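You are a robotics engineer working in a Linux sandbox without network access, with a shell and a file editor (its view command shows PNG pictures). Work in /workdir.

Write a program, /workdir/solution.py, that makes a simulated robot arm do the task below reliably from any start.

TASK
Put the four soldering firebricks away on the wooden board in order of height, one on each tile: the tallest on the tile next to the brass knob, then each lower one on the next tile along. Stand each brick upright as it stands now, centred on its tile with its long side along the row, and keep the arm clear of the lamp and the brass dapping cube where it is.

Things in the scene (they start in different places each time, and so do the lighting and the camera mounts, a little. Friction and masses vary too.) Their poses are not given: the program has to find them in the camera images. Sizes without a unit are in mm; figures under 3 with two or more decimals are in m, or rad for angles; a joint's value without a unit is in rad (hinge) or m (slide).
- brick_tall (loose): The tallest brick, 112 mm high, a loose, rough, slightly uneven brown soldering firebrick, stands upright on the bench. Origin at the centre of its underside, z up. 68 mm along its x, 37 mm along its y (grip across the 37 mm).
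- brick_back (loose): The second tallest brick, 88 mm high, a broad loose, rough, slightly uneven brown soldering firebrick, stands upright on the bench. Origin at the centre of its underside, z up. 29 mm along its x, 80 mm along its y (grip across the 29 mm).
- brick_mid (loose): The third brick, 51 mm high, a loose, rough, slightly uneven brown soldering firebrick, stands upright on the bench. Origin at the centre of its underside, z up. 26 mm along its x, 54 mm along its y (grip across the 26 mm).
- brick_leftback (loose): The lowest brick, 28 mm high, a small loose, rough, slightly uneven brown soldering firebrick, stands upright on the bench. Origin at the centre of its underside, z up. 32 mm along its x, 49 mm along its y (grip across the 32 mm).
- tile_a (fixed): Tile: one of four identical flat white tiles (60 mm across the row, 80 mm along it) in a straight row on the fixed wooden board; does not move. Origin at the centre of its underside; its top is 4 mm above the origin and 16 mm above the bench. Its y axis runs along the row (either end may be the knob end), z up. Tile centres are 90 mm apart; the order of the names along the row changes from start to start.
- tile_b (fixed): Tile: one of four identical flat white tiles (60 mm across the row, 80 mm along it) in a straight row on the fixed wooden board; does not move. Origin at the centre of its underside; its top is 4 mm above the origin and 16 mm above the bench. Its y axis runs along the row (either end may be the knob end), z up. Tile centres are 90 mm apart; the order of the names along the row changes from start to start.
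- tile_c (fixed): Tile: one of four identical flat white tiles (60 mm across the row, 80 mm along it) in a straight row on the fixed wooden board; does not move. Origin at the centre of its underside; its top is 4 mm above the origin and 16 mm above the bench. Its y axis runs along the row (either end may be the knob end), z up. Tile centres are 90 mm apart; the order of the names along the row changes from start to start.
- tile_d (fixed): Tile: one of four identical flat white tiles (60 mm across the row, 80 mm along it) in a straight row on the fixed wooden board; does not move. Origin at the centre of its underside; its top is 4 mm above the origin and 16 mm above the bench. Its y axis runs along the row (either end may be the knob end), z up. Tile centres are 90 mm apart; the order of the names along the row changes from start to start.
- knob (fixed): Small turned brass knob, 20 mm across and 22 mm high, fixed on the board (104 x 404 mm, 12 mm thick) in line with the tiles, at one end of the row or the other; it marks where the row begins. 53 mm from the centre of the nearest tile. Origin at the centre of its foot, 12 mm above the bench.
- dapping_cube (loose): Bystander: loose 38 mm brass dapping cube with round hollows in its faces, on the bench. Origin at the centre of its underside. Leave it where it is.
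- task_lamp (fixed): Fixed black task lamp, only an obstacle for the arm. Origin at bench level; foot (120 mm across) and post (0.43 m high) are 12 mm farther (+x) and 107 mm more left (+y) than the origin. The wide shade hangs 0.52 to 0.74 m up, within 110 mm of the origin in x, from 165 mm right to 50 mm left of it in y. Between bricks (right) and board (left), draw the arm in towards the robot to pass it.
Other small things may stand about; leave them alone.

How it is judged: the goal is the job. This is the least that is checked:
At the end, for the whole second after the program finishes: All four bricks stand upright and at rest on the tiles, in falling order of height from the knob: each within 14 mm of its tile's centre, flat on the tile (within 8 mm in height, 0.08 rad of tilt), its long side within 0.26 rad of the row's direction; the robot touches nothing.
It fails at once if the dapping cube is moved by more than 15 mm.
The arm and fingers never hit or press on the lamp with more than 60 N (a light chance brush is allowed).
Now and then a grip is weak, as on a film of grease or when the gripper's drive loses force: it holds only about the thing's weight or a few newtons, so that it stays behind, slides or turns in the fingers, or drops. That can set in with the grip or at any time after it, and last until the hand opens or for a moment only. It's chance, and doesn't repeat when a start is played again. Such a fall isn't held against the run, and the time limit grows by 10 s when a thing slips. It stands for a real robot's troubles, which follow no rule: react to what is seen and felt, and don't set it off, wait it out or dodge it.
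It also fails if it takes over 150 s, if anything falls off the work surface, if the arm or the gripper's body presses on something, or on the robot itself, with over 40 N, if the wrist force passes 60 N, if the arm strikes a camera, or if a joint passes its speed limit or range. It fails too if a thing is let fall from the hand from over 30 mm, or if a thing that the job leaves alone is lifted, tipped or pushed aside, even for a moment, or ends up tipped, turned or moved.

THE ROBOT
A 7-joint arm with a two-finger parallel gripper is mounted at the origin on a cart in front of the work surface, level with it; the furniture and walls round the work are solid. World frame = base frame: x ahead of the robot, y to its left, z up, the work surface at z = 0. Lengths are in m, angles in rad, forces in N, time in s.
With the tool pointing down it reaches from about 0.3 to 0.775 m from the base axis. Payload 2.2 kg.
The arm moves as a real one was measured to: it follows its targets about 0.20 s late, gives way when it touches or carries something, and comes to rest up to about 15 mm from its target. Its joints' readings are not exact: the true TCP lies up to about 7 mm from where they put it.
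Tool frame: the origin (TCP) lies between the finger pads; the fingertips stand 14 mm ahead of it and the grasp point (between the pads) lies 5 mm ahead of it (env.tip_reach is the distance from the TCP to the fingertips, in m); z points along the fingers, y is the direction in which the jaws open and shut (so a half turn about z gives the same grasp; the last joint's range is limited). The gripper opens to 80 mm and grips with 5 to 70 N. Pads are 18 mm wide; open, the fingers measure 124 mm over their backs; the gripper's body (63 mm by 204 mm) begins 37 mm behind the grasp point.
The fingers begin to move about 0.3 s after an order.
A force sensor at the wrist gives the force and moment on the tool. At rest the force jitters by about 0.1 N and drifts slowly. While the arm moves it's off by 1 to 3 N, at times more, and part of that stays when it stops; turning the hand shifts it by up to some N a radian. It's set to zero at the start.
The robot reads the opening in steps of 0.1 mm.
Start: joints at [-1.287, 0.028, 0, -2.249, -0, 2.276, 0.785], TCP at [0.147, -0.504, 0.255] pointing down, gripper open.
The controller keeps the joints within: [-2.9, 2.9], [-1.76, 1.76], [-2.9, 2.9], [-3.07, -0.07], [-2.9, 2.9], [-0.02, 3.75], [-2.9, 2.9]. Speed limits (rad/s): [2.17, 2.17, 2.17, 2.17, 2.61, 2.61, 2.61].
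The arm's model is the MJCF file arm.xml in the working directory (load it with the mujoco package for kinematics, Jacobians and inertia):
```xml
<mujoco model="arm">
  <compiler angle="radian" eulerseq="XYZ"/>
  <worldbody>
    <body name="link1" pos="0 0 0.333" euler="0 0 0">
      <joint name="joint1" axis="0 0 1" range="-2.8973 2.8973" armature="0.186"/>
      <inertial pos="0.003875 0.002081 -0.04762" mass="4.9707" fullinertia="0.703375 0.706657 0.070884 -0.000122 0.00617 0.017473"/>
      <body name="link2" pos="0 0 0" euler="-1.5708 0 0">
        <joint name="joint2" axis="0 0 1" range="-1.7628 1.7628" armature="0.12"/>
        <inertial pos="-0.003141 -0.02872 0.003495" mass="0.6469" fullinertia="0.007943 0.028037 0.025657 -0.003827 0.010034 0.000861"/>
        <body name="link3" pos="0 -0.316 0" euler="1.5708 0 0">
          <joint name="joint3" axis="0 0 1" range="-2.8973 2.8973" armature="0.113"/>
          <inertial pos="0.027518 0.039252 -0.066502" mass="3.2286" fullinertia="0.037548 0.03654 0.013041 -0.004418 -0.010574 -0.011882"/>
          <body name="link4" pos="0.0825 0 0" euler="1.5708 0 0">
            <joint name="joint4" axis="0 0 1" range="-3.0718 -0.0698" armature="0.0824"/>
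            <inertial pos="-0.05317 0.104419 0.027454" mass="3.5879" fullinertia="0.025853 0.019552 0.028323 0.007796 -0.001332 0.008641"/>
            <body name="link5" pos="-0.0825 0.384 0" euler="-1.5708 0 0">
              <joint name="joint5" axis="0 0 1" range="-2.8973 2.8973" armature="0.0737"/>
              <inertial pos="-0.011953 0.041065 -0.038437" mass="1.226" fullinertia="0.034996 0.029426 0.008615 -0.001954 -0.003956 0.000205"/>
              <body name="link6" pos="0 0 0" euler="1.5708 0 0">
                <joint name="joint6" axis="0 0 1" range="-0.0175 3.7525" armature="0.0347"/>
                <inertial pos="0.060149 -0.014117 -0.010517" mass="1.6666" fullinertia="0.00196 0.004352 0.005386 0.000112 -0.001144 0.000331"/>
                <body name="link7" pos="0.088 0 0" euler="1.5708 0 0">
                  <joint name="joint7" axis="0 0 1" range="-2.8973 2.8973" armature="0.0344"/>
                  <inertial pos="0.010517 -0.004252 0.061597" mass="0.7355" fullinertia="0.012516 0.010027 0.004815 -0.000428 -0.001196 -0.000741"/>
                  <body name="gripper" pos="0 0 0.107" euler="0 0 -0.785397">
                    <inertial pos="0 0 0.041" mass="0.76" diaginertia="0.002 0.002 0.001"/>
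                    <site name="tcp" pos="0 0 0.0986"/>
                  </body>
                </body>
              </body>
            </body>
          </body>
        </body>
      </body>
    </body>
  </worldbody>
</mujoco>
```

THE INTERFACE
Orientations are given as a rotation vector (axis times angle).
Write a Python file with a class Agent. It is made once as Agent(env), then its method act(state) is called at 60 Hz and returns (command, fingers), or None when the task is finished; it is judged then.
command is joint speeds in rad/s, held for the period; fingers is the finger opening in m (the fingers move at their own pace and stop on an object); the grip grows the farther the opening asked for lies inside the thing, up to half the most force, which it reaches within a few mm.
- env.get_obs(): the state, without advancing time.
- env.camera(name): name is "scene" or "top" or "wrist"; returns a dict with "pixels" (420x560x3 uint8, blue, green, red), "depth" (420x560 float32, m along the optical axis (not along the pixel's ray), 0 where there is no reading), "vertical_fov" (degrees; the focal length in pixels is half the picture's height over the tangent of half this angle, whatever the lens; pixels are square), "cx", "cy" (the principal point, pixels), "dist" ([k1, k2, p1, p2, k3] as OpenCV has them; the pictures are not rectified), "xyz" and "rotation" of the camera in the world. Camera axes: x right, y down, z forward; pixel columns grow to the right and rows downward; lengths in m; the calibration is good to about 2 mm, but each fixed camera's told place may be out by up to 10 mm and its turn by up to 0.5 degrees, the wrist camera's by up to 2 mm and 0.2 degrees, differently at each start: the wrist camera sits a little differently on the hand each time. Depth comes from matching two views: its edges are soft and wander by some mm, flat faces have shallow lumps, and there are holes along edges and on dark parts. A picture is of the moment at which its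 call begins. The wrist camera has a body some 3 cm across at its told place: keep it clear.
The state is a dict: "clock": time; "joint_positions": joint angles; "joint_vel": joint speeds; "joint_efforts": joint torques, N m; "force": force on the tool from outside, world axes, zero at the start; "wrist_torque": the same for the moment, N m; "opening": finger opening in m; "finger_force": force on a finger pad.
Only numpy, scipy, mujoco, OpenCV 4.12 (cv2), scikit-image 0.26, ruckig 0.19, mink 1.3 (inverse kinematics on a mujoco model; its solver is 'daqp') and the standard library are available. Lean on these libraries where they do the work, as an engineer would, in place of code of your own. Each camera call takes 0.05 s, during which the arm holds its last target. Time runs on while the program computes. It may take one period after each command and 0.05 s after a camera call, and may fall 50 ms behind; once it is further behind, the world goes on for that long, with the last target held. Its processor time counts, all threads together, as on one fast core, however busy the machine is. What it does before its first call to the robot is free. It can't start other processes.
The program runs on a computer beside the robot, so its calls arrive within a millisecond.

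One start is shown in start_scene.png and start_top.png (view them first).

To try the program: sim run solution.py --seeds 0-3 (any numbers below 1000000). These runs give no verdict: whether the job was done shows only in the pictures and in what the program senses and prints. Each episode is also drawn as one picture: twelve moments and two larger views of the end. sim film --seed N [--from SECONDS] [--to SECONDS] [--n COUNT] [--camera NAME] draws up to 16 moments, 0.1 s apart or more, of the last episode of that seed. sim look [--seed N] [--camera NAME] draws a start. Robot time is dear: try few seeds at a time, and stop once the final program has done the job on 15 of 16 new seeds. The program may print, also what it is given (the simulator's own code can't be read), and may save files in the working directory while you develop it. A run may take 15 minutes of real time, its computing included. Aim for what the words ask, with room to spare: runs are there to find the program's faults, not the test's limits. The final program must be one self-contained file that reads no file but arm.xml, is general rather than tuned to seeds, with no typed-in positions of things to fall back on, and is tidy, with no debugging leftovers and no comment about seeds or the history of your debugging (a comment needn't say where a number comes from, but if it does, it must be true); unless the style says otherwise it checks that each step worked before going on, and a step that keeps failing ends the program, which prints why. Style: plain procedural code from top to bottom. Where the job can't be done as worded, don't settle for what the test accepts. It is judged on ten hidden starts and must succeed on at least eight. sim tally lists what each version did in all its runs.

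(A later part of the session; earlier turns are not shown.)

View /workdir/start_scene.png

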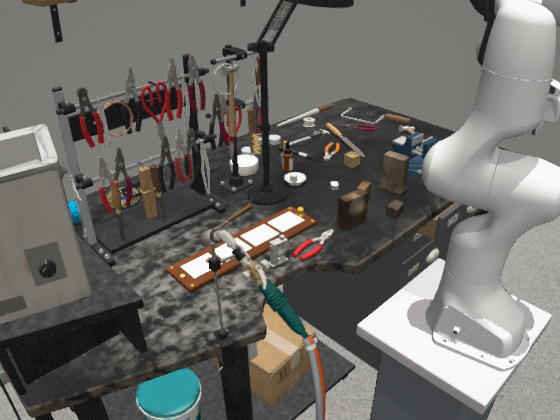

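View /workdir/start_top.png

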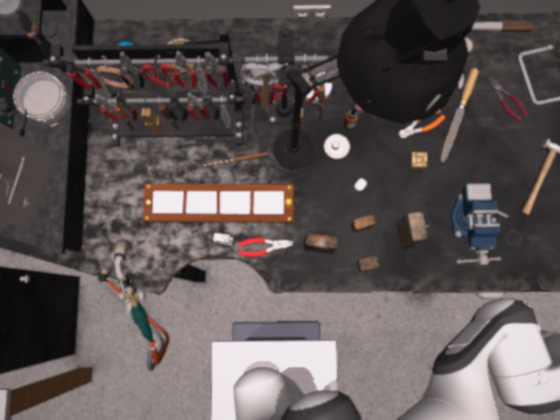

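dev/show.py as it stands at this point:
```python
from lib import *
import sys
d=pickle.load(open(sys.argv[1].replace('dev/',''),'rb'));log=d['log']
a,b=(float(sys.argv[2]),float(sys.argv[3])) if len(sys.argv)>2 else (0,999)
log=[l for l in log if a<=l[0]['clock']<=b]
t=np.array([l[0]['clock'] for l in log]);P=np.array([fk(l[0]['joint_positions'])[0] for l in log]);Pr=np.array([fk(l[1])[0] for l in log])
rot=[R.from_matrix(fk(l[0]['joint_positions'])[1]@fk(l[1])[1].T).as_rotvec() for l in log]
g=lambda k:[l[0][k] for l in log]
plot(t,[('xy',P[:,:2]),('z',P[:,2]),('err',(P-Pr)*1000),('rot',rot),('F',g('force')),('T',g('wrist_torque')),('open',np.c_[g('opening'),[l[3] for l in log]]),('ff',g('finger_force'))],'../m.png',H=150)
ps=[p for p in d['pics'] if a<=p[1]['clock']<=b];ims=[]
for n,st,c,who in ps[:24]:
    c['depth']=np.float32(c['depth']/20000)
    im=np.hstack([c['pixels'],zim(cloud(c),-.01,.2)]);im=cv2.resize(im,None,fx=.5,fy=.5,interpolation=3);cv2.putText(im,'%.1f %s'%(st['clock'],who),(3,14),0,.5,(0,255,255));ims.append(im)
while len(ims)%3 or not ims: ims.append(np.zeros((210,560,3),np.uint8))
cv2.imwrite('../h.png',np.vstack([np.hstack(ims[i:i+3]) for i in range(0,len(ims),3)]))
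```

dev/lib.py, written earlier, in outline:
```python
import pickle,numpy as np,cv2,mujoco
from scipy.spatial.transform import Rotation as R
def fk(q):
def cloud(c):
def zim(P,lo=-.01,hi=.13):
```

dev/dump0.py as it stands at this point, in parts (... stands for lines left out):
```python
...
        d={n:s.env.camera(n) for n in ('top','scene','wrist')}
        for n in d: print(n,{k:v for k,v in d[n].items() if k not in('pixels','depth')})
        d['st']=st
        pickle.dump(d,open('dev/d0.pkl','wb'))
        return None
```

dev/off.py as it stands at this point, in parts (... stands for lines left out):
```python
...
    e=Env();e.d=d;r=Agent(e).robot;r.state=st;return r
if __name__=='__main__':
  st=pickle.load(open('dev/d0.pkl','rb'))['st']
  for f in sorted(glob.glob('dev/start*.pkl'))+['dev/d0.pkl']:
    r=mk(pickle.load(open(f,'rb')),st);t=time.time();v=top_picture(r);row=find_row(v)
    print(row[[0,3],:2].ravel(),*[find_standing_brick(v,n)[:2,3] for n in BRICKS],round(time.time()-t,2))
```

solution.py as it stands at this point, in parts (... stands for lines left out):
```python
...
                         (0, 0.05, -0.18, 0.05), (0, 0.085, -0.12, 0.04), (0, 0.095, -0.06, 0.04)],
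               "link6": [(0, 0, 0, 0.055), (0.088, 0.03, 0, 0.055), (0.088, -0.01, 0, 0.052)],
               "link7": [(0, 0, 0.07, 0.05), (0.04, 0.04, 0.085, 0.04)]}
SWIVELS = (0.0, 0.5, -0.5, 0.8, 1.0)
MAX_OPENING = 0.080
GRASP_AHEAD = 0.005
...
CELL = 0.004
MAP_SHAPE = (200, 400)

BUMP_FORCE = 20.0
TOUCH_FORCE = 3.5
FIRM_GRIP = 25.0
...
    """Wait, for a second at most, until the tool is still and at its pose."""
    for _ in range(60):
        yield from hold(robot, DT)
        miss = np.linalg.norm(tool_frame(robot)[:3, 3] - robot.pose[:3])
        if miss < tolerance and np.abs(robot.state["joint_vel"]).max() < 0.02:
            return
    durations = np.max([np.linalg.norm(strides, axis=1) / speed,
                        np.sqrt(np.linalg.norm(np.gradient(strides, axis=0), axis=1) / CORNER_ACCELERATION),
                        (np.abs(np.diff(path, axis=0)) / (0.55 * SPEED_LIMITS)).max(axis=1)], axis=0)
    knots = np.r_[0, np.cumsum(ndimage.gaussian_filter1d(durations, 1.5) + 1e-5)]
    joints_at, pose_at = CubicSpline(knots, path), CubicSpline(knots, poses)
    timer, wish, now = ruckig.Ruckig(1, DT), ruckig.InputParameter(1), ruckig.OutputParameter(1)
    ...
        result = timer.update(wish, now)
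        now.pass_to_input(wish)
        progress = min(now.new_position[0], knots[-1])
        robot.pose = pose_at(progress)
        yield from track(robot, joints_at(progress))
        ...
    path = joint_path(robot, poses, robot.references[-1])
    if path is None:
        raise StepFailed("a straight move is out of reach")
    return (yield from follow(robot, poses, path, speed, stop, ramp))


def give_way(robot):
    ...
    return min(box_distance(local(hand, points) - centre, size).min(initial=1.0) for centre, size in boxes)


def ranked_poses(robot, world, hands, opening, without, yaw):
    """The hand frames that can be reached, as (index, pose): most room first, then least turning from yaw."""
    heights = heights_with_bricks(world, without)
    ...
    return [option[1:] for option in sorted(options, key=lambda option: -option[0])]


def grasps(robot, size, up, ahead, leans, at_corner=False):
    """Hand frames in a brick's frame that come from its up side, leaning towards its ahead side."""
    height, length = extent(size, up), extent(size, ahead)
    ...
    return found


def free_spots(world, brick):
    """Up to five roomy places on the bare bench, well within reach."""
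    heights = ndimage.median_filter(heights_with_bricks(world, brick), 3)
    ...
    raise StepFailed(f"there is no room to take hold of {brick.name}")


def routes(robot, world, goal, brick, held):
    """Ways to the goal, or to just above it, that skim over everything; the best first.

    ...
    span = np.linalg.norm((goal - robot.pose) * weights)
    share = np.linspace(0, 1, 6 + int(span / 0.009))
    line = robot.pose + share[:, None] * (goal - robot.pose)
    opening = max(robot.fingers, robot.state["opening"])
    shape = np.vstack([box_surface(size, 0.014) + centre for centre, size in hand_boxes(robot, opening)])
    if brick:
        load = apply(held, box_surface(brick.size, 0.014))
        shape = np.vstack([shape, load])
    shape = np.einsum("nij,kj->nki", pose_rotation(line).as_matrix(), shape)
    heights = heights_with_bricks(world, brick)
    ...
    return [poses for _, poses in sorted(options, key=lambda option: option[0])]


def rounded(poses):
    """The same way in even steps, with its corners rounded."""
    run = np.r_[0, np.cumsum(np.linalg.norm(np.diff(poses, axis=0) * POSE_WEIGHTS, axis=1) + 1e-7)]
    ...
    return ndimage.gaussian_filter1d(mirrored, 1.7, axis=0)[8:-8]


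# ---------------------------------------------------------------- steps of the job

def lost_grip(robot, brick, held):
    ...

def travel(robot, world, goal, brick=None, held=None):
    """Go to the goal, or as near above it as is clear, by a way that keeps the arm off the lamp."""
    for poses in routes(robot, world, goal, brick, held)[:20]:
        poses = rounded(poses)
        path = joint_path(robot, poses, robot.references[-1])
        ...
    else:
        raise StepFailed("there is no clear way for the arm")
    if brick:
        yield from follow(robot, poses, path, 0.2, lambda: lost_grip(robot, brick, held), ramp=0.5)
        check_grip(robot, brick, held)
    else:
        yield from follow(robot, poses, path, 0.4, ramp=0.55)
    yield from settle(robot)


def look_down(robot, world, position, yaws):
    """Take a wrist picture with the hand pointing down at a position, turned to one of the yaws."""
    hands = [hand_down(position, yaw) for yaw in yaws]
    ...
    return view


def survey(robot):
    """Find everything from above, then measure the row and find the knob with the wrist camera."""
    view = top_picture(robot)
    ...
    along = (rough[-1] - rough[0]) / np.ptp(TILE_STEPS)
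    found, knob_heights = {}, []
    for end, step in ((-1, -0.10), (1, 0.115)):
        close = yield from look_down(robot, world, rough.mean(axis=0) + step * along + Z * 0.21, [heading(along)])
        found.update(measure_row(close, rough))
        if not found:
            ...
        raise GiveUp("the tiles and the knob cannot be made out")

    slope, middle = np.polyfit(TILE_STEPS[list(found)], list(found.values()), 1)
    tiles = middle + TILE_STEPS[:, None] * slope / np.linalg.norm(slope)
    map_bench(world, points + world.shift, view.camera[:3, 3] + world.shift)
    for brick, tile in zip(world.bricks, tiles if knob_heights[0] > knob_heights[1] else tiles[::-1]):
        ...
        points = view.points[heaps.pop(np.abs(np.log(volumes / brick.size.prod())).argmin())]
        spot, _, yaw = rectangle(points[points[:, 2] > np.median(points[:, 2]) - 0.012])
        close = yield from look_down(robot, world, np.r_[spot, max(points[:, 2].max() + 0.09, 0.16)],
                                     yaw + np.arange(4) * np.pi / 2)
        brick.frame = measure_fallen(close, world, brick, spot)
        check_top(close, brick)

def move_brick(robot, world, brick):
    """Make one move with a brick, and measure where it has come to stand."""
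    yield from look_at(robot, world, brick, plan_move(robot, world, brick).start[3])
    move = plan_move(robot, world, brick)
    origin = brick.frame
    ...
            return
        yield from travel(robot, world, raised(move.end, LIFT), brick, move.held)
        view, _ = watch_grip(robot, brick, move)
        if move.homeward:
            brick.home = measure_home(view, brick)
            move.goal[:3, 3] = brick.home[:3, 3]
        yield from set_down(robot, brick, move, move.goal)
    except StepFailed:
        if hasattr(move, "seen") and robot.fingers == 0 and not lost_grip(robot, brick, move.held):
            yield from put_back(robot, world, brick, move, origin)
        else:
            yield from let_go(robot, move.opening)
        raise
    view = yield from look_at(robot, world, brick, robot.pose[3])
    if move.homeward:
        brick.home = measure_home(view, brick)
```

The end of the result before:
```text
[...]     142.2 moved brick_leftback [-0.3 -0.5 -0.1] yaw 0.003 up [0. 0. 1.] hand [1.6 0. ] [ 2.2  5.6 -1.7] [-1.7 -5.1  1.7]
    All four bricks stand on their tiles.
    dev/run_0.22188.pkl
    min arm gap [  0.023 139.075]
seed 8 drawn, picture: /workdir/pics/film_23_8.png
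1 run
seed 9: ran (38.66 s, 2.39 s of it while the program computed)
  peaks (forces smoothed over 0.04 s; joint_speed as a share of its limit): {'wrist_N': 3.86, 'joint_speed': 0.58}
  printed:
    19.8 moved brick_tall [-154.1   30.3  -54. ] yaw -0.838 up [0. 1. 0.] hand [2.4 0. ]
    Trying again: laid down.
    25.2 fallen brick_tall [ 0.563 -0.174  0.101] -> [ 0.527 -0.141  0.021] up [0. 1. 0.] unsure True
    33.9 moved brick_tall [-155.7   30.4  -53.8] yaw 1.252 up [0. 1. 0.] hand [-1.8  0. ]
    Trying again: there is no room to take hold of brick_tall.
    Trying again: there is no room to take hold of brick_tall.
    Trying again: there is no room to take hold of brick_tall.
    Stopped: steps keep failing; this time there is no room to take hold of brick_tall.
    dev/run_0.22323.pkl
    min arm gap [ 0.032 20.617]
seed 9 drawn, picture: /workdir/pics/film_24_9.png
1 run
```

View /workdir/pics/film_23_8.png

View /workdir/pics/film_24_9.png

```bash
cd /workdir/dev; python show.py run_0.22188.pkl 96 146;
```

View /workdir/m.png

View /workdir/h.png

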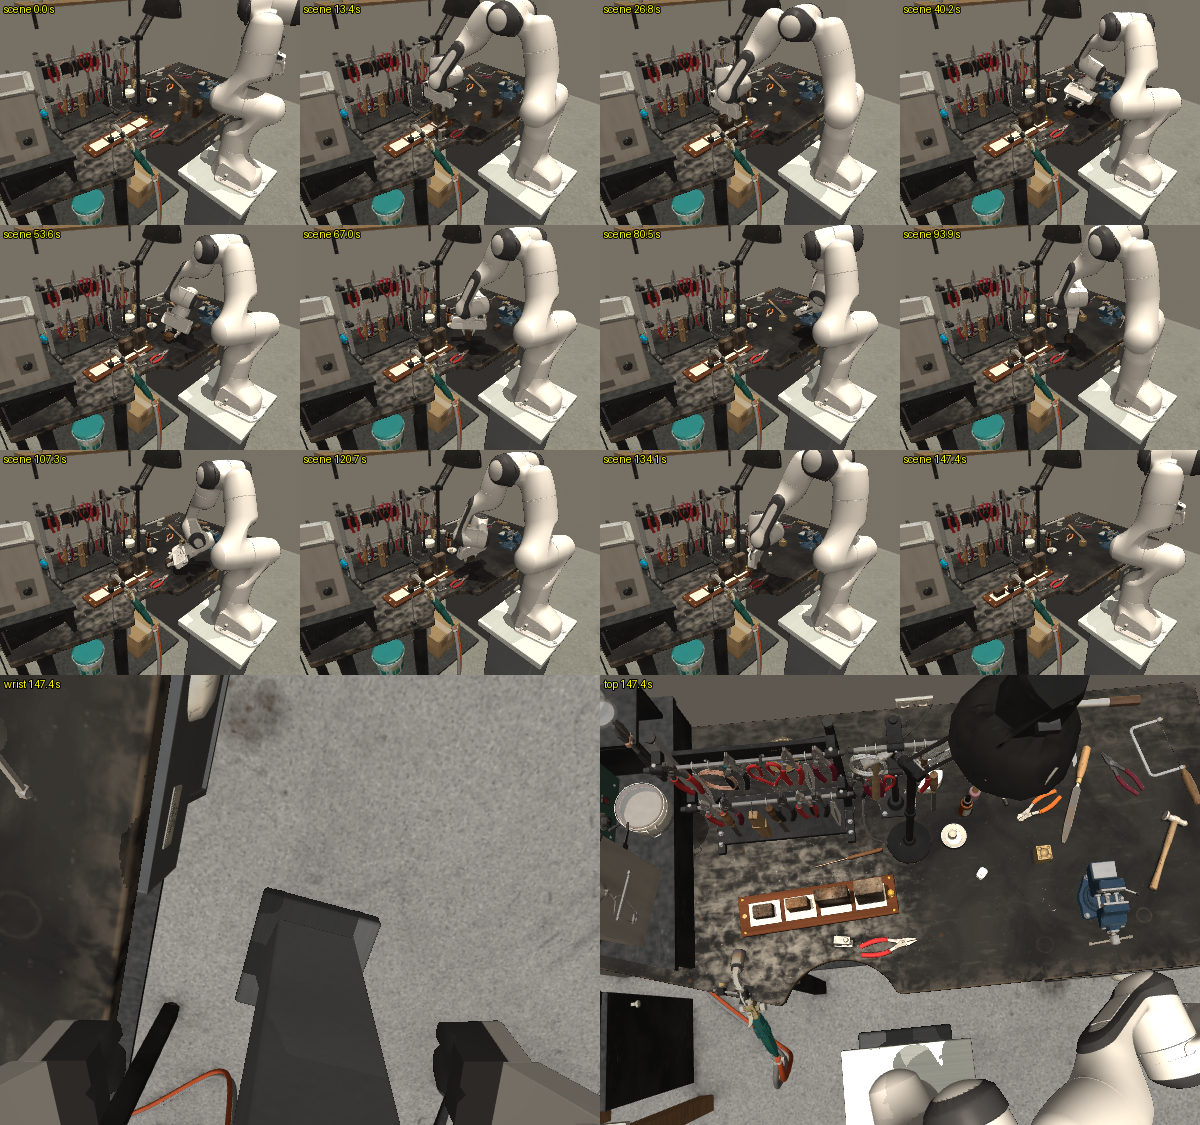

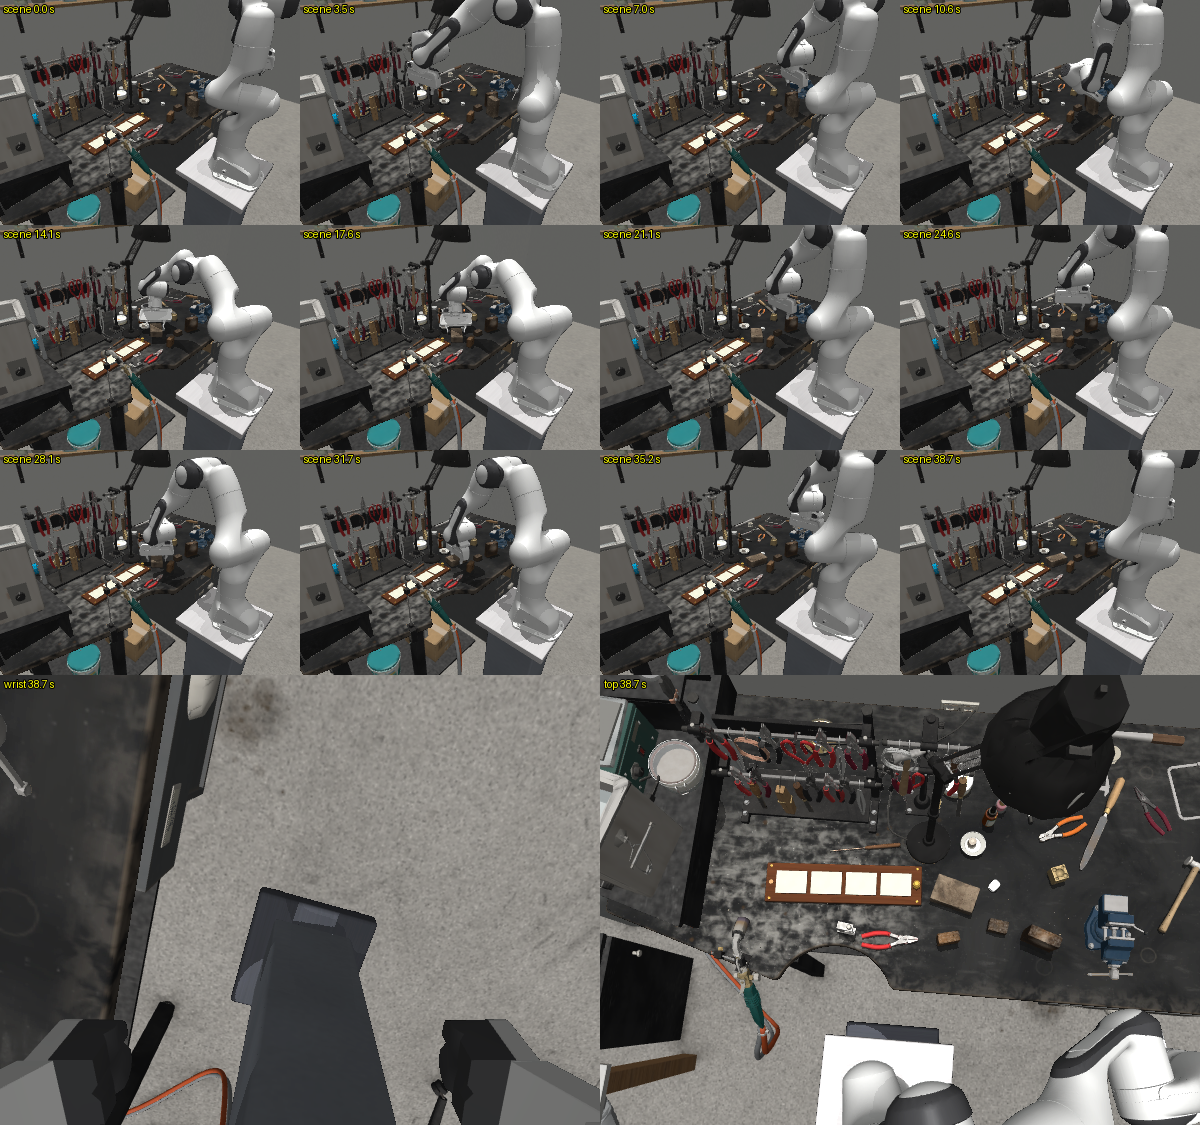

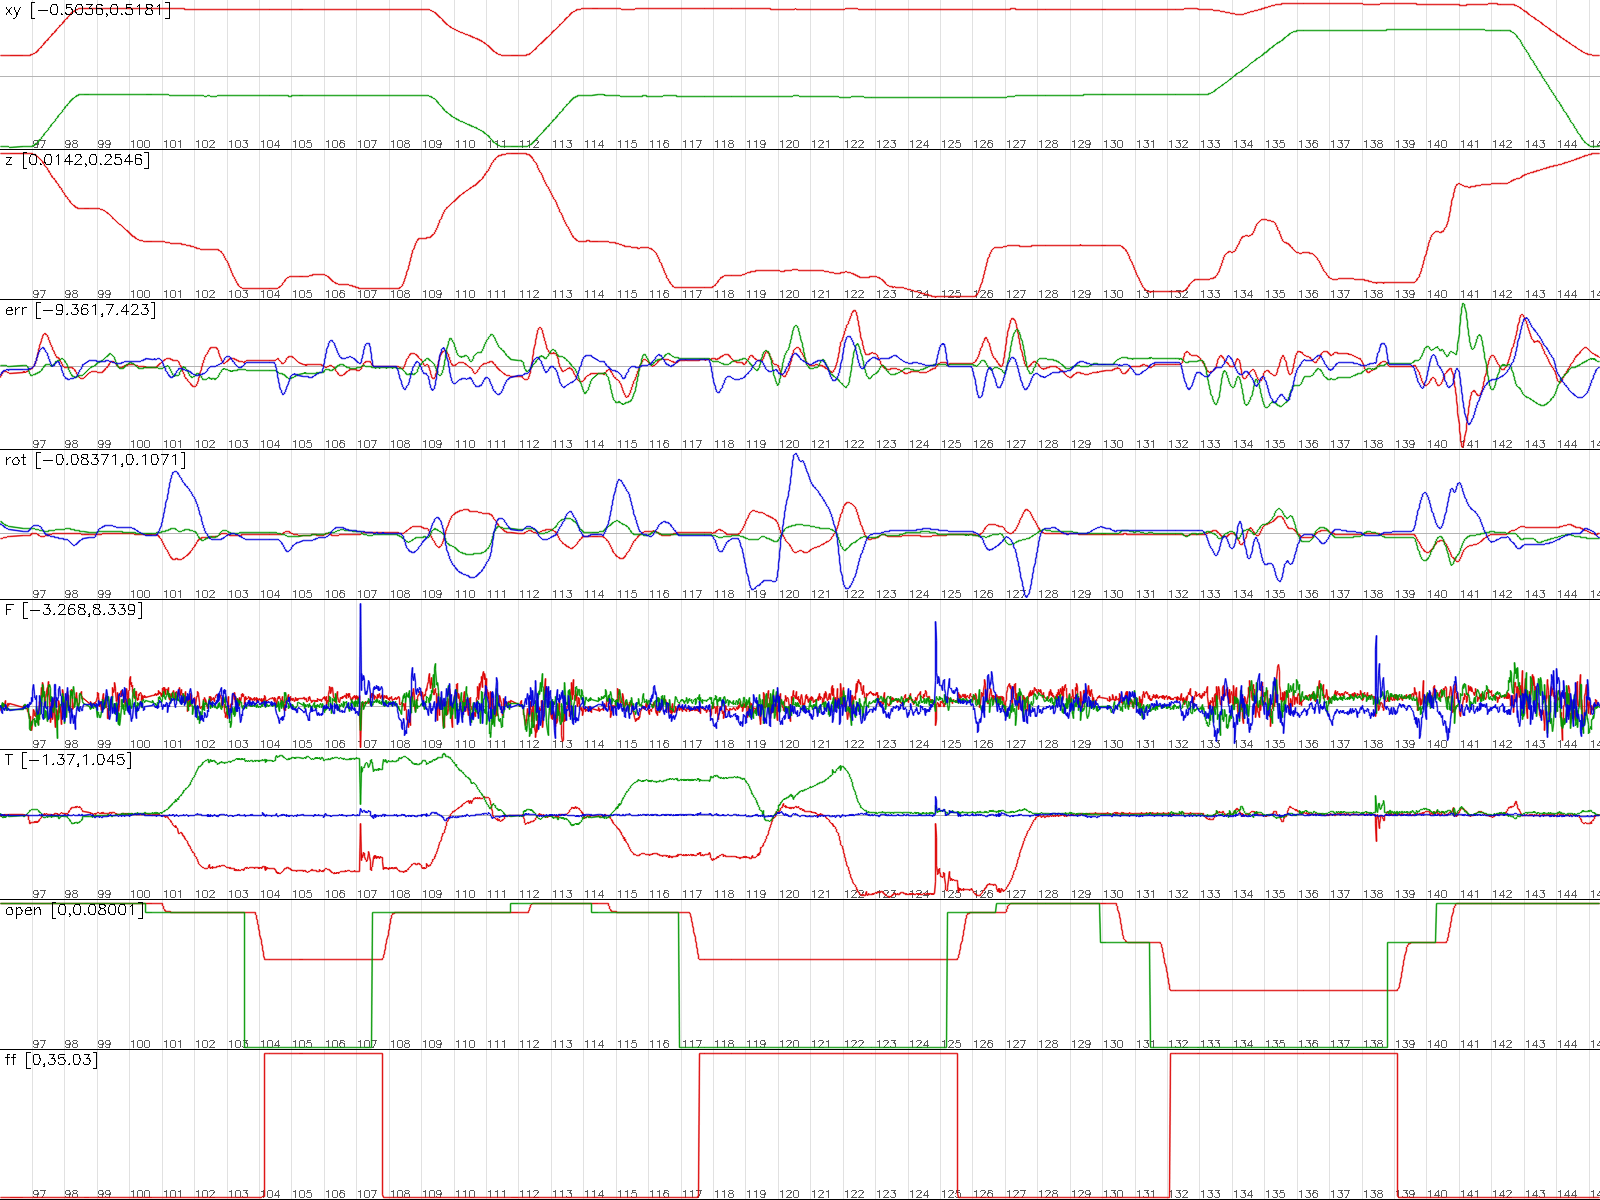

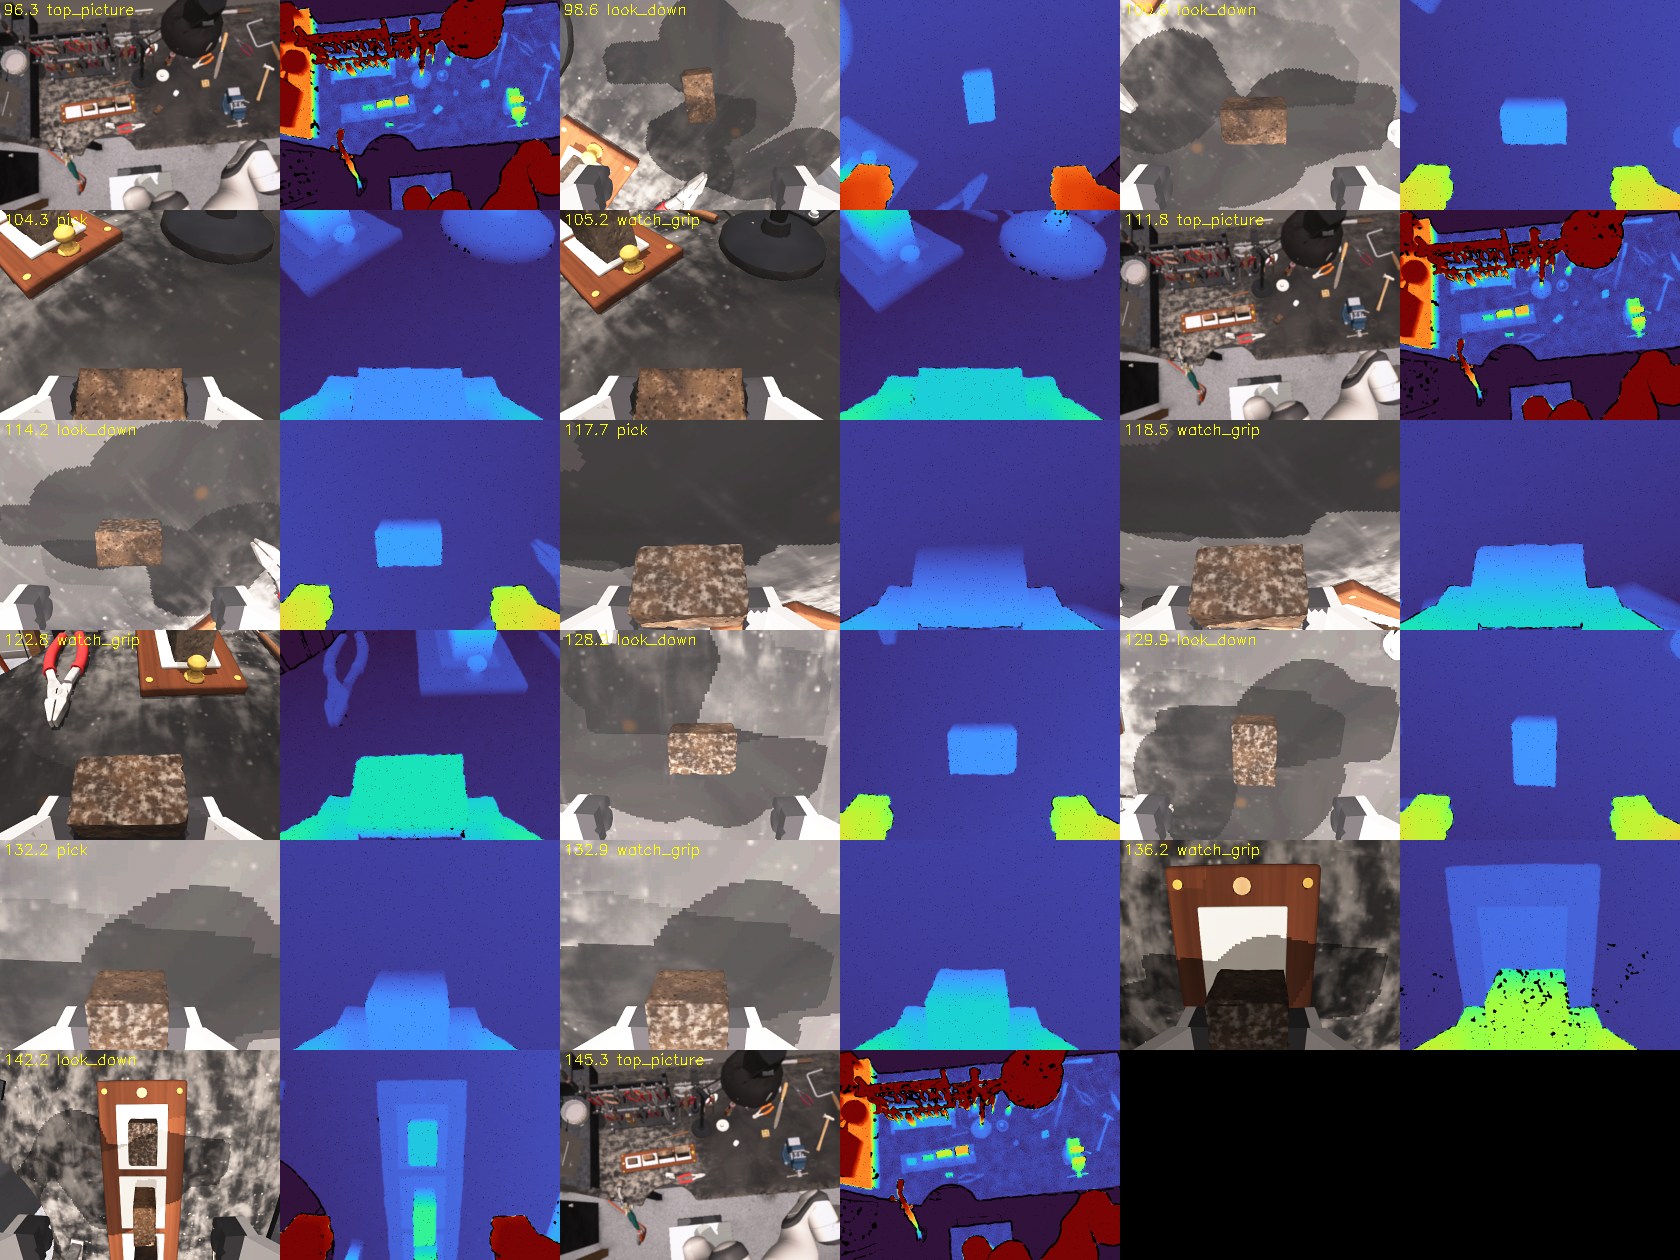

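```bash
cd /workdir/dev; cat > fit2.py <<'E'
from lib import *
from scipy.optimize import least_squares
np.set_printoptions(precision=3,suppress=True,linewidth=150)
log=pickle.load(open('run_0.22188.pkl','rb'))['log']
t=np.array([l[0]['clock'] for l in log]);q=np.array([l[0]['joint_positions'] for l in log]);c=np.array([l[2] for l in log]);v=np.array([l[0]['joint_vel'] for l in log])
s=np.abs(v)/np.array([2.17]*4+[2.61]*3);i=s.max(1).argmax();print('peak',t[i],s[i])
k=((t>111.85)&(t<124));k2=(t>132.9)&(t<137.5);k3=(t>139)&(t<145)
ms=mujoco.MjModel.from_xml_path('/workdir/arm.xml');ms.opt.gravity[:]=0;ms.opt.timestep=1/180;ms.opt.integrator=3
ms.dof_solimp[:,:2]=[.99,.999];ms.dof_solref[:,0]=.012
def sim(x,t,q,c):
    t=t-t[0];e=np.exp(x[:-1]);Kq=e[:7];D=e[7:14];F=e[14:21];kx,kr,dx=e[21:24];L=x[-1]
    ms.dof_frictionloss[:]=F;ms.dof_damping[:]=D;d=mujoco.MjData(ms);d.qpos[:]=q[0];T=np.arange(0,t[-1],1/180)
    C=np.array([np.interp(T-L,t,c[:,j]) for j in range(7)]).T;Q=[];J=np.zeros((6,7));W=np.array([kx]*3+[kr]*3)
    for k in range(len(T)):
        mujoco.mj_step1(ms,d);mujoco.mj_jacSite(ms,d,J[:3],J[3:],0);er=C[k]-d.qpos
        d.qfrc_applied[:]=Kq*er+J.T@(W*(J@er))-dx*J[:3].T@(J[:3]@d.qvel);Q.append(d.qpos.copy());mujoco.mj_step2(ms,d)
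    Q=np.array(Q);return np.array([np.interp(t,T,Q[:,j]) for j in range(7)]).T-q
x0=np.load('x.npy');x0[22]=0
f=lambda x:np.vstack([sim(x,t[a],q[a],c[a]) for a in (k,k2,k3)])
print(f(x0).std(0)*1000)
r=least_squares(lambda x:np.r_[f(x)[::3].ravel(),.004*(x-x0)],x0,x_scale=np.r_[np.ones(24),.1],max_nfev=15)
print(np.exp(r.x[:-1]),r.x[-1],f(r.x).std(0)*1000)
E
python fit2.py
```

```bash
cd /workdir; python - <<'E'
s=open('solution.py').read()
def between(a,b,new):
    global s
    i=s.index(a);j=s.index(b,i);s=s[:i]+new+s[j:]
def rep(a,b):
    global s
    assert s.count(a)==1,a;s=s.replace(a,b)
rep("SWIVELS = (0.0, 0.5, -0.5, 0.8, 1.0)","SWIVELS = (0.0, 0.5, -0.5, 0.8, 1.0, 1.15)")
rep("ndimage.gaussian_filter1d(durations, 1.5)","ndimage.gaussian_filter1d(ndimage.maximum_filter1d(durations, 5), 1.5)")
between("def ranked_poses(","def grasps(",'''def ranked_poses(robot, world, hands, opening, without, yaw, swivel=0.0):
    """The reachable hand frames, as (index, pose): most room first, then nearest to a yaw and a swivel."""
    heights = heights_with_bricks(world, without)
    options = []
    for index, hand in enumerate(hands):
        room = hand_gap(robot, heights, frame_pose(hand), opening)
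        if room < 0.001:
            continue
        for angle in sorted(SWIVELS, key=lambda angle: abs(angle - swivel)):
            pose = frame_pose(hand, angle)
            joints = solve_joints(robot, pose)
            gap = -1 if joints is None else arm_gap(robot, world, joints)
            if gap > LEAST_ARM_GAP + 0.002:
                turning = abs(pose[3] - yaw) + abs(angle - swivel)
                options.append((min(room, 0.025) + min(gap, AMPLE_ARM_GAP) - 0.001 * turning, index, pose))
            if gap > AMPLE_ARM_GAP:
                break
    return [option[1:] for option in sorted(options, key=lambda option: -option[0])]


''')
rep("BUMP_FORCE = 20.0","LEAST_ARM_GAP = 0.012\nAMPLE_ARM_GAP = 0.040\nBUMP_FORCE = 20.0")
between("def free_spots(","def routes(",'''def free_spots(world, brick, radius):
    """Places to put a brick down for a while: the middle tiles and roomy parts of the bench within easy reach."""
    heights = ndimage.median_filter(heights_with_bricks(world, brick), 3) - world.shift[2]
    room = CELL * ndimage.distance_transform_edt(heights < TILE_TOP + 0.007)
    spots = [tile for tile in world.tiles[1:3] if room[cells(tile)] > radius + 0.02]
    room = np.minimum(CELL * ndimage.distance_transform_edt(heights < 0.007), world.edge - 0.03).ravel()
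    places = cell_centres(np.ones(MAP_SHAPE))
    room[(np.abs(np.linalg.norm(places, axis=1) - 0.5) > 0.12) | (places[:, 0] < 0.33)] = 0
    while len(spots) < 5 and room.max() > radius + 0.008:
        spots.append(np.r_[places[room.argmax()], world.shift[2]])
        room[np.linalg.norm(places - spots[-1][:2], axis=1) < 0.06] = 0
    return sorted(spots, key=lambda spot: np.linalg.norm(spot - brick.frame[:3, 3]))


def resting_places(world, brick, up):
    """For each free spot, the brick's frames when it rests there with this side up, turned every way."""
    stand = frame(Z * extent(brick.size, up) / 2, Rotation.align_vectors(Z, up)[0])
    return [[turned(spot, yaw) @ stand for yaw in np.arange(8) * np.pi / 4]
            for spot in free_spots(world, brick, np.linalg.norm(brick.size[up == 0]) / 2)]


def possible_moves(robot, world, brick):
    """Yield (kind, width, grasps, goal frames), the most useful first.

    A standing brick goes home, a toppled one gets a quarter turn towards standing,
    and one that leaves the hand no room for that is first shifted to open ground.
    """
    size, up = brick.size, upper_axis(brick.frame)
    sides = [(axis, extent(size, np.cross(up, axis))) for axis in (X, -X, Y, -Y, Z, -Z) if axis @ up == 0]
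    sides = [(axis, width) for axis, width in sides if width < MAX_OPENING - 0.008]
    if up[2] == 1:
        useful = grasps(robot, size, Z, X, [0])
        yield "home", size[1], useful, [brick.home @ turned(np.zeros(3), yaw) for yaw in (0, np.pi)]
    else:
        useful = []
        for ahead, width in sides:
            if up[2] == -1 or ahead[2] == 1:
                corners = grasps(robot, size, up, ahead, np.radians([35, 45, 55]), at_corner=True)
                useful += corners
                for goals in resting_places(world, brick, ahead):
                    yield "turn", width, corners, goals
    if not useful:
        raise GiveUp(f"{brick.name} lies flat, and is then too wide for the fingers")
    for goals in resting_places(world, brick, up):
        goals = [goal for goal in goals
                 if ranked_poses(robot, world, [goal @ grasp for grasp in useful], MAX_OPENING, brick, 0)]
        for ahead, width in sides:
            yield "shift", width, grasps(robot, size, up, ahead, [0, 0.5]), goals


def plan_move(robot, world, brick):
    """The first move that has room at both ends and a clear way between them."""
    for kind, width, options, goals in possible_moves(robot, world, brick):
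        opening = min(width + 0.026, MAX_OPENING)
        starts = ranked_poses(robot, world, [brick.frame @ grasp for grasp in options], opening, brick, robot.pose[3])
        for index, start in starts[:3]:
            grasp = options[index]
            ends = ranked_poses(robot, world, [goal @ grasp for goal in goals], opening, brick, start[3])
            for choice, end in ends[:3]:
                lifted = raised(start, LIFT)
                if clear_way(robot, world, lifted, solve_joints(robot, lifted), raised(end, LIFT), width,
                             brick, np.linalg.inv(grasp)):
                    return SimpleNamespace(kind=kind, width=width, opening=opening, grasp=grasp, start=start,
                                           end=end, goal=goals[choice], held=None, seen=None)
    raise StepFailed(f"there is no room to take hold of {brick.name}")


''')
rep("def routes(robot, world, goal, brick, held):","def routes(robot, world, start, goal, opening, brick, held):")
i=s.index("def routes(");j=s.index("def rounded(")
s=s[:i]+s[i:j].replace("robot.pose","start").replace('''    opening = max(robot.fingers, robot.state["opening"])\n''','')+s[j:]
rep('''# ---------------------------------------------------------------- steps of the job''','''def clear_way(robot, world, start, joints, goal, opening, brick, held):
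    """Poses and joint angles of the first route with ample room for the arm, else of the roomiest; or None."""
    best, most = None, LEAST_ARM_GAP
    for poses in routes(robot, world, start, goal, opening, brick, held)[:16]:
        poses = rounded(poses)
        path = joint_path(robot, poses, joints)
        if path is not None:
            gaps = [arm_gap(robot, world, angles) for angles in path[::-2]]
            if min(gaps) > most:
                best, most = (poses, path), min(gaps)
            if most > min(gaps[0], gaps[-1], AMPLE_ARM_GAP) - 0.008:
                break
    return best


# ---------------------------------------------------------------- steps of the job''')
between("    for poses in routes(robot, world, goal, brick, held)[:20]:","    if brick:\n        yield from follow",'''    opening = max(robot.fingers, robot.state["opening"])
    way = clear_way(robot, world, robot.pose, robot.references[-1], goal, opening, brick, held)
    if way is None:
        raise StepFailed("there is no clear way for the arm")
''')
rep("follow(robot, poses, path, 0.2,","follow(robot, *way, 0.2,")
rep("follow(robot, poses, path, 0.4,","follow(robot, *way, 0.4,")
between("def look_down(","def survey(",'''def look_down(robot, world, position, yaws, like):
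    """Take a wrist picture with the hand pointing down at one of the yaws, in a posture like a given pose's."""
    hands = [hand_down(position, yaw) for yaw in yaws]
    poses = ranked_poses(robot, world, hands, MAX_OPENING, None, like[3], like[6])
    if not poses:
        raise StepFailed("there is no room to take a close look")
    robot.fingers = MAX_OPENING
    yield from travel(robot, world, poses[0][1])
    return picture(robot, "wrist", 0.008)


def look_at(robot, world, brick, like):
    """Measure a brick from just above it, in the posture that handles it."""
    top = apply(brick.frame, upper_axis(brick.frame) * brick.size / 2)
    view = yield from look_down(robot, world, top + Z * 0.07, [like[3], like[3] + np.pi], like)
    brick.frame = measure_brick(view, brick)
    check_top(view, brick)
    return view


''')
rep('''        close = yield from look_down(robot, world, rough.mean(axis=0) + step * along + Z * 0.21, [heading(along)])''','''        position = rough.mean(axis=0) + step * along + Z * 0.21
        close = yield from look_down(robot, world, position, [heading(along)], robot.pose)''')
rep("    tiles = middle + TILE","    world.tiles = tiles = middle + TILE")
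rep("yaw + np.arange(4) * np.pi / 2)","yaw + np.arange(4) * np.pi / 2, robot.pose)")
rep("plan_move(robot, world, brick).start[3])","plan_move(robot, world, brick).start)")
rep("look_at(robot, world, brick, robot.pose[3])","look_at(robot, world, brick, robot.pose)")
s=s.replace("if move.homeward:",'if move.kind == "home":')
rep('hasattr(move, "seen") and','move.held is not None and')
open('solution.py','w').write(s)
E
cat > dev/kin.py <<'E'
from off import *
import solution as S, copy
from multiprocessing import Pool
def follow(robot,poses,path,*a,**k):
    robot.pose=poses[-1];robot.references=[path[-1]]*7;robot.state['joint_positions']=path[-1];robot.gap=min(robot.gap,min(arm_gap(robot,robot.W,q) for q in path));return False;yield
def settle(*a): return;yield
S.follow=follow;S.settle=settle;S.check_grip=lambda *a:None
st0=pickle.load(open('dev/d0.pkl','rb'))['st'];files=sorted(glob.glob('dev/start*.pkl'))+['dev/d0.pkl']
def go(g):
    for _ in g: pass
def setup(f,flip):
    r=mk(pickle.load(open(f,'rb')),dict(st0));r.references=[st0['joint_positions']]*7;r.pose=frame_pose(tool_frame(r));r.camera_offset=np.array([.069,.004,-.078]);r.gap=1
    v=top_picture(r);row=find_row(v);W=r.W=SimpleNamespace(park=r.pose,tiles=row,shift=np.zeros(3),bricks=[SimpleNamespace(name=n,size=np.array(s),frame=find_standing_brick(v,n)) for n,s in BRICKS.items()])
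    map_bench(W,v.points[scenery(r,v,W.bricks)],v.camera[:3,3])
    for b,t in zip(W.bricks,row[::flip]): b.home=turned(t+Z*b.size[2]/2,heading(row[-1]-row[0]))
    return r,W
def do(r,W,b):
    m=plan_move(r,W,b);r.fingers=.08
    top=apply(b.frame,upper_axis(b.frame)*b.size/2);S.picture=lambda *a:None;go(look_down(r,W,top+Z*.07,[m.start[3],m.start[3]+np.pi],m.start));m=plan_move(r,W,b)
    go(travel(r,W,raised(m.start,.065)));go(move_straight(r,m.start,.1));go(move_straight(r,raised(m.start,LIFT),.1))
    r.fingers=0;r.state['opening']=m.width;go(travel(r,W,raised(m.end,LIFT),b,np.linalg.inv(m.grasp)));go(move_straight(r,m.end,.1));b.frame=m.goal;go(move_straight(r,raised(m.end,.085),.1))
    top=apply(b.frame,upper_axis(b.frame)*b.size/2);go(look_down(r,W,top+Z*.07,[r.pose[3],r.pose[3]+np.pi],r.pose))
    S.picture=picture;return m
def nominal(a):
    S.picture=picture;r,W=setup(*a);o=[]
    try:
        for b in W.bricks: m=do(r,W,b);o.append('%s %.1f/%.1f>%.1f/%.1f'%(m.kind,m.start[3],m.start[6],m.end[3],m.end[6]))
        go(travel(r,W,W.park))
    except Exception as e: o.append(repr(e))
    return '%s gap %.3f'%(o,r.gap)
def fallen(seed):
    S.picture=picture;g=np.random.default_rng(seed);r,W=setup(files[seed%13],g.choice([1,-1]));k=seed%4;b=W.bricks[k]
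    for o in W.bricks[:k]: o.frame=o.home
    H=ndimage.median_filter(heights_with_bricks(W,b),3);up=[Y,Y,X,-Z,Z][g.integers(5)]
    if k==1 and up[1]: up=X
    for _ in range(999):
        p=b.frame[:3,3]+g.random()*(b.home[:3,3]-b.frame[:3,3])+g.normal(size=3)*.03;p[2]=0
        T=turned(p,g.random()*6.3)@frame(Z*extent(b.size,up)/2,Rotation.align_vectors(Z,up)[0]);h=H[cells(apply(T,box_surface(b.size,.005)))]
        if h.max()<.02 and np.ptp(h)<.008: T[2,3]+=np.percentile(h,80);break
    b.frame=T;o=[];t=time.time()
    try:
        for _ in range(5):
            o.append(do(r,W,b).kind)
            if o[-1]=='home':break
    except Exception as e: o.append(repr(e))
    return '%s %s %s %s %.1fs gap %.3f'%(b.name,up,T[:2,3],o,time.time()-t,r.gap)
if __name__=='__main__':
  with Pool(4) as p:
    if 'n' in sys.argv[1]: print('\n'.join(p.map(nominal,list(product(files,(1,-1))))))
    if 'f' in sys.argv[1]: print('\n'.join(p.map(fallen,range(48))))
E
cd dev; OMP_NUM_THREADS=1 OPENBLAS_NUM_THREADS=1 python kin.py nf
```

```text
peak 86.9167 [0.144 0.033 0.033 0.035 0.921 0.087 0.37 ]
[ 6.349  4.132 11.496  5.342 59.422  4.701  8.193]
[ 87.52   56.464  44.163  32.765  79.776  63.478 199.234  10.098  10.855   5.536   6.739   7.732   6.328  22.893   0.992   1.602   0.911   0.919
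   1.962   1.26    4.145 414.159   4.871  33.036] 0.09963978446753352 [2.53  3.071 2.803 2.158 3.438 3.018 6.965]
```

```text
['home -0.3/0.0>-1.6/0.0', 'home -1.1/0.0>1.5/0.0', 'home 1.7/0.0>1.5/0.0', 'home 2.0/0.0>1.5/0.8'] gap 0.043
['home -0.3/0.0>1.5/0.0', 'home 2.0/0.0>-1.6/0.0', 'home -1.4/0.0>-1.6/0.0', 'home -1.1/0.0>-1.6/0.0'] gap 0.058
['home 0.3/0.0>1.5/0.0', 'home 1.3/0.0>1.5/0.0', 'home 1.2/0.0>1.5/0.0', 'home 1.6/0.0>1.5/1.0'] gap 0.041
['home 0.3/0.0>1.5/0.0', 'home 1.3/0.0>-1.7/-0.5', 'home -2.0/0.0>-1.7/0.0', 'home -1.5/0.0>-1.7/0.0'] gap 0.052
['home 0.3/0.0>1.5/0.0', 'home 1.3/0.0>1.5/0.0', 'home 1.3/0.0>1.5/0.0', 'home 1.8/0.0>1.5/0.8'] gap 0.034
['home 0.3/0.0>1.5/0.0', 'home 1.3/0.0>-1.7/-0.5', 'home -1.8/0.0>-1.7/0.0', 'home -1.4/0.0>-1.7/0.0'] gap 0.054
['home 0.5/0.0>1.6/0.0', 'home 1.9/0.0>1.6/0.0', 'home 1.3/0.0>1.6/0.0', 'home 1.7/0.0>1.6/0.8'] gap 0.034
['home 0.5/0.0>1.6/0.0', 'home 1.9/0.0>-1.5/0.0', 'home -1.9/0.0>-1.5/0.0', 'home -1.4/0.0>-1.5/0.0'] gap 0.052
['home -0.3/0.0>-1.6/0.0', 'home -1.2/0.0>1.5/0.0', 'home 1.4/0.0>1.5/0.5', 'home 1.9/0.0>1.5/1.1'] gap 0.036
['home -0.3/0.0>1.5/0.0', 'home 1.9/0.0>-1.6/-0.5', 'home -1.7/0.0>-1.6/0.0', 'home -1.3/0.0>-1.6/0.0'] gap 0.034
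['home -0.1/0.0>-1.7/0.0', 'home -1.9/0.0>1.5/0.0', 'home 1.9/0.0>1.5/0.5', 'home 1.2/0.0>1.5/1.1'] gap 0.044
['home -0.1/0.0>1.5/0.0', 'home 1.2/0.0>-1.7/-0.5', 'home -1.2/0.0>-1.7/0.0', 'home -1.9/0.0>-1.7/0.0'] gap 0.055
['home 0.2/0.0>1.5/0.0', 'home 1.9/0.0>1.5/0.0', 'home 1.9/0.0>1.5/0.5', 'home 1.1/0.0>1.5/1.1'] gap 0.039
['home 0.2/0.0>1.5/0.0', 'home 1.9/0.0>-1.7/-0.5', 'home -1.2/0.0>-1.7/0.0', 'home -2.0/0.0>-1.7/0.0'] gap 0.049
['home 0.1/0.0>1.5/0.0', 'home 1.3/0.0>1.5/0.0', 'home 1.7/0.0>1.5/0.0', 'home 1.5/0.0>1.5/0.8'] gap 0.041
['home 0.1/0.0>1.5/0.0', 'home 1.3/0.0>-1.6/0.0', 'home -1.4/0.0>-1.6/0.0', 'home -1.6/0.0>-1.6/0.0'] gap 0.050
['home -0.2/0.0>-1.6/0.0', 'home -1.7/0.0>1.5/0.0', 'home 1.6/0.0>1.5/0.0', 'home 1.5/0.0>1.5/0.8'] gap 0.053
['home -0.2/0.0>1.5/0.0', 'home 1.4/0.0>-1.6/0.0', 'home -1.5/0.0>-1.6/0.0', 'home -1.7/0.0>-1.6/0.0'] gap 0.058
['home 0.0/0.0>1.5/0.0', 'home 1.3/0.0>1.5/0.0', 'home 1.3/0.0>1.5/0.0', 'home 1.5/0.0>1.5/1.0'] gap 0.046
['home 0.0/0.0>1.5/0.0', 'home 1.3/0.0>-1.7/0.0', 'home -1.8/0.0>-1.7/0.0', 'home -1.7/0.0>-1.7/0.0'] gap 0.054
['home -0.0/0.0>1.5/0.0', 'home 1.4/0.0>1.5/0.0', 'home 1.5/0.0>1.5/0.0', 'home 1.5/0.0>1.5/1.1'] gap 0.041
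['home -0.0/0.0>1.5/0.0', 'home 1.4/0.0>-1.6/0.0', 'home -1.6/0.0>-1.6/0.0', 'home -1.6/0.0>-1.6/0.0'] gap 0.058
['home 0.1/0.0>1.6/0.0', 'home 1.3/0.0>1.6/0.0', 'home 1.4/0.0>1.6/0.0', 'home 1.6/0.0>1.6/0.8'] gap 0.041
['home 0.1/0.0>1.6/0.0', 'home 1.3/0.0>-1.6/0.0', 'home -1.8/0.0>-1.6/0.0', 'home -1.6/0.0>-1.6/0.0'] gap 0.051
['home 0.2/0.0>1.7/0.0', 'home 1.6/0.0>1.7/0.0', 'home 1.8/0.0>1.7/0.5', 'home 1.5/0.0>1.7/1.1'] gap 0.036
['home 0.2/0.0>1.7/0.0', 'home 1.6/0.0>-1.5/0.0', 'home -1.4/0.0>-1.5/0.0', 'home -1.6/0.0>-1.5/0.0'] gap 0.049
brick_tall [-0. -0. -1.] [ 0.335 -0.131] ['turn', "StepFailed('there is no room to take hold of brick_tall')"] 4.0s gap 0.018
brick_back [1. 0. 0.] [ 0.41  -0.095] ['shift', 'turn', 'home'] 3.3s gap 0.039
brick_mid [0. 1. 0.] [ 0.41  -0.129] ['shift', 'turn', 'home'] 5.0s gap 0.039
brick_leftback [0. 1. 0.] [ 0.478 -0.279] ['turn', 'home'] 1.7s gap 0.034
brick_tall [0. 0. 1.] [0.507 0.146] ['home'] 0.7s gap 0.044
brick_back [0. 0. 1.] [ 0.427 -0.079] ['home'] 0.5s gap 0.055
brick_mid [1. 0. 0.] [ 0.41  -0.066] ['turn', 'home'] 1.1s gap 0.044
brick_leftback [-0. -0. -1.] [ 0.434 -0.142] ['turn', 'turn', 'home'] 1.8s gap 0.034
brick_tall [0. 1. 0.] [ 0.439 -0.136] ["StepFailed('there is no room to take hold of brick_tall')"] 1.4s gap 1.000
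brick_back [0. 0. 1.] [ 0.512 -0.078] ['home'] 0.6s gap 0.135
brick_mid [0. 0. 1.] [ 0.443 -0.247] ['home'] 0.5s gap 0.078
brick_leftback [0. 1. 0.] [ 0.465 -0.182] ['turn', 'home'] 1.6s gap 0.026
brick_tall [0. 1. 0.] [ 0.441 -0.202] ['shift', 'turn', 'home'] 2.3s gap 0.032
brick_back [0. 0. 1.] [ 0.346 -0.223] ['home'] 0.6s gap 0.135
brick_mid [0. 0. 1.] [ 0.366 -0.159] ['home'] 0.6s gap 0.041
brick_leftback [-0. -0. -1.] [ 0.472 -0.095] ['turn', 'turn', 'home'] 1.9s gap 0.034
brick_tall [1. 0. 0.] [ 0.472 -0.186] ['shift', 'turn', 'home'] 3.2s gap 0.017
brick_back [0. 0. 1.] [ 0.442 -0.187] ['home'] 0.5s gap 0.046
brick_mid [0. 1. 0.] [0.513 0.054] ['shift', 'turn', 'home'] 2.8s gap 0.035
brick_leftback [1. 0. 0.] [0.514 0.022] ['shift', 'turn', 'home'] 2.8s gap 0.034
brick_tall [0. 1. 0.] [ 0.345 -0.224] ['shift', 'turn', 'home'] 3.7s gap 0.029
brick_back [-0. -0. -1.] [ 0.427 -0.161] ['turn', 'shift', 'turn', 'home'] 9.9s gap 0.030
brick_mid [0. 1. 0.] [ 0.442 -0.179] ['turn', 'home'] 1.3s gap 0.059
brick_leftback [-0. -0. -1.] [ 0.41  -0.098] ['turn', 'turn', 'home'] 1.9s gap 0.034
brick_tall [0. 1. 0.] [ 0.378 -0.098] ["StepFailed('there is no room to take hold of brick_tall')"] 1.9s gap 1.000
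brick_back [1. 0. 0.] [ 0.462 -0.013] ['turn', 'home'] 1.4s gap 0.039
brick_mid [1. 0. 0.] [ 0.502 -0.196] ["StepFailed('there is no clear way for the arm')"] 1.9s gap 0.086
brick_leftback [-0. -0. -1.] [ 0.491 -0.18 ] ['turn', 'shift', 'shift', 'shift', 'shift'] 459.3s gap 0.046
brick_tall [0. 0. 1.] [ 0.469 -0.081] ['home'] 2.2s gap 0.056
brick_back [1. 0. 0.] [ 0.502 -0.094] ['shift', "StepFailed('a straight move is out of reach')"] 11.3s gap 0.126
brick_mid [0. 1. 0.] [0.506 0.238] ['shift', 'shift', 'shift', 'shift', 'shift'] 456.0s gap 0.042
brick_leftback [0. 0. 1.] [ 0.381 -0.259] ['home'] 0.6s gap 0.084
brick_tall [0. 1. 0.] [ 0.485 -0.092] ["StepFailed('there is no room to take hold of brick_tall')"] 3.0s gap 1.000
brick_back [1. 0. 0.] [0.53  0.112] ['turn', 'home'] 1.1s gap 0.033
brick_mid [0. 1. 0.] [ 0.414 -0.069] ['shift', 'turn', 'home'] 3.4s gap 0.059
brick_leftback [0. 1. 0.] [ 0.501 -0.179] ['turn', 'home'] 1.3s gap 0.034
brick_tall [0. 1. 0.] [ 0.439 -0.085] ['shift', 'turn', 'home'] 2.5s gap 0.060
brick_back [-0. -0. -1.] [ 0.43  -0.346] ["StepFailed('there is no clear way for the arm')"] 1.7s gap 0.226
brick_mid [1. 0. 0.] [ 0.399 -0.191] ['shift', 'turn', 'home'] 2.3s gap 0.050
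brick_leftback [1. 0. 0.] [ 0.497 -0.125] ['turn', 'home'] 0.9s gap 0.034
brick_tall [-0. -0. -1.] [ 0.471 -0.156] ['turn', 'shift', 'turn', 'home'] 2.9s gap 0.014
brick_back [0. 0. 1.] [ 0.412 -0.293] ['home'] 0.5s gap 0.054
brick_mid [-0. -0. -1.] [0.517 0.222] ['turn', 'turn', 'home'] 2.1s gap 0.037
brick_leftback [-0. -0. -1.] [ 0.399 -0.133] ['turn', 'turn', 'home'] 3.1s gap 0.034
brick_tall [0. 1. 0.] [ 0.501 -0.131] ['shift', 'shift', 'shift', 'shift', 'shift'] 500.9s gap 0.048
brick_back [1. 0. 0.] [0.524 0.141] ['turn', 'home'] 1.0s gap 0.031
brick_mid [0. 0. 1.] [ 0.45  -0.195] ['home'] 0.4s gap 0.078
brick_leftback [-0. -0. -1.] [ 0.455 -0.133] ['turn', 'shift', 'turn', 'home'] 4.2s gap 0.034
```

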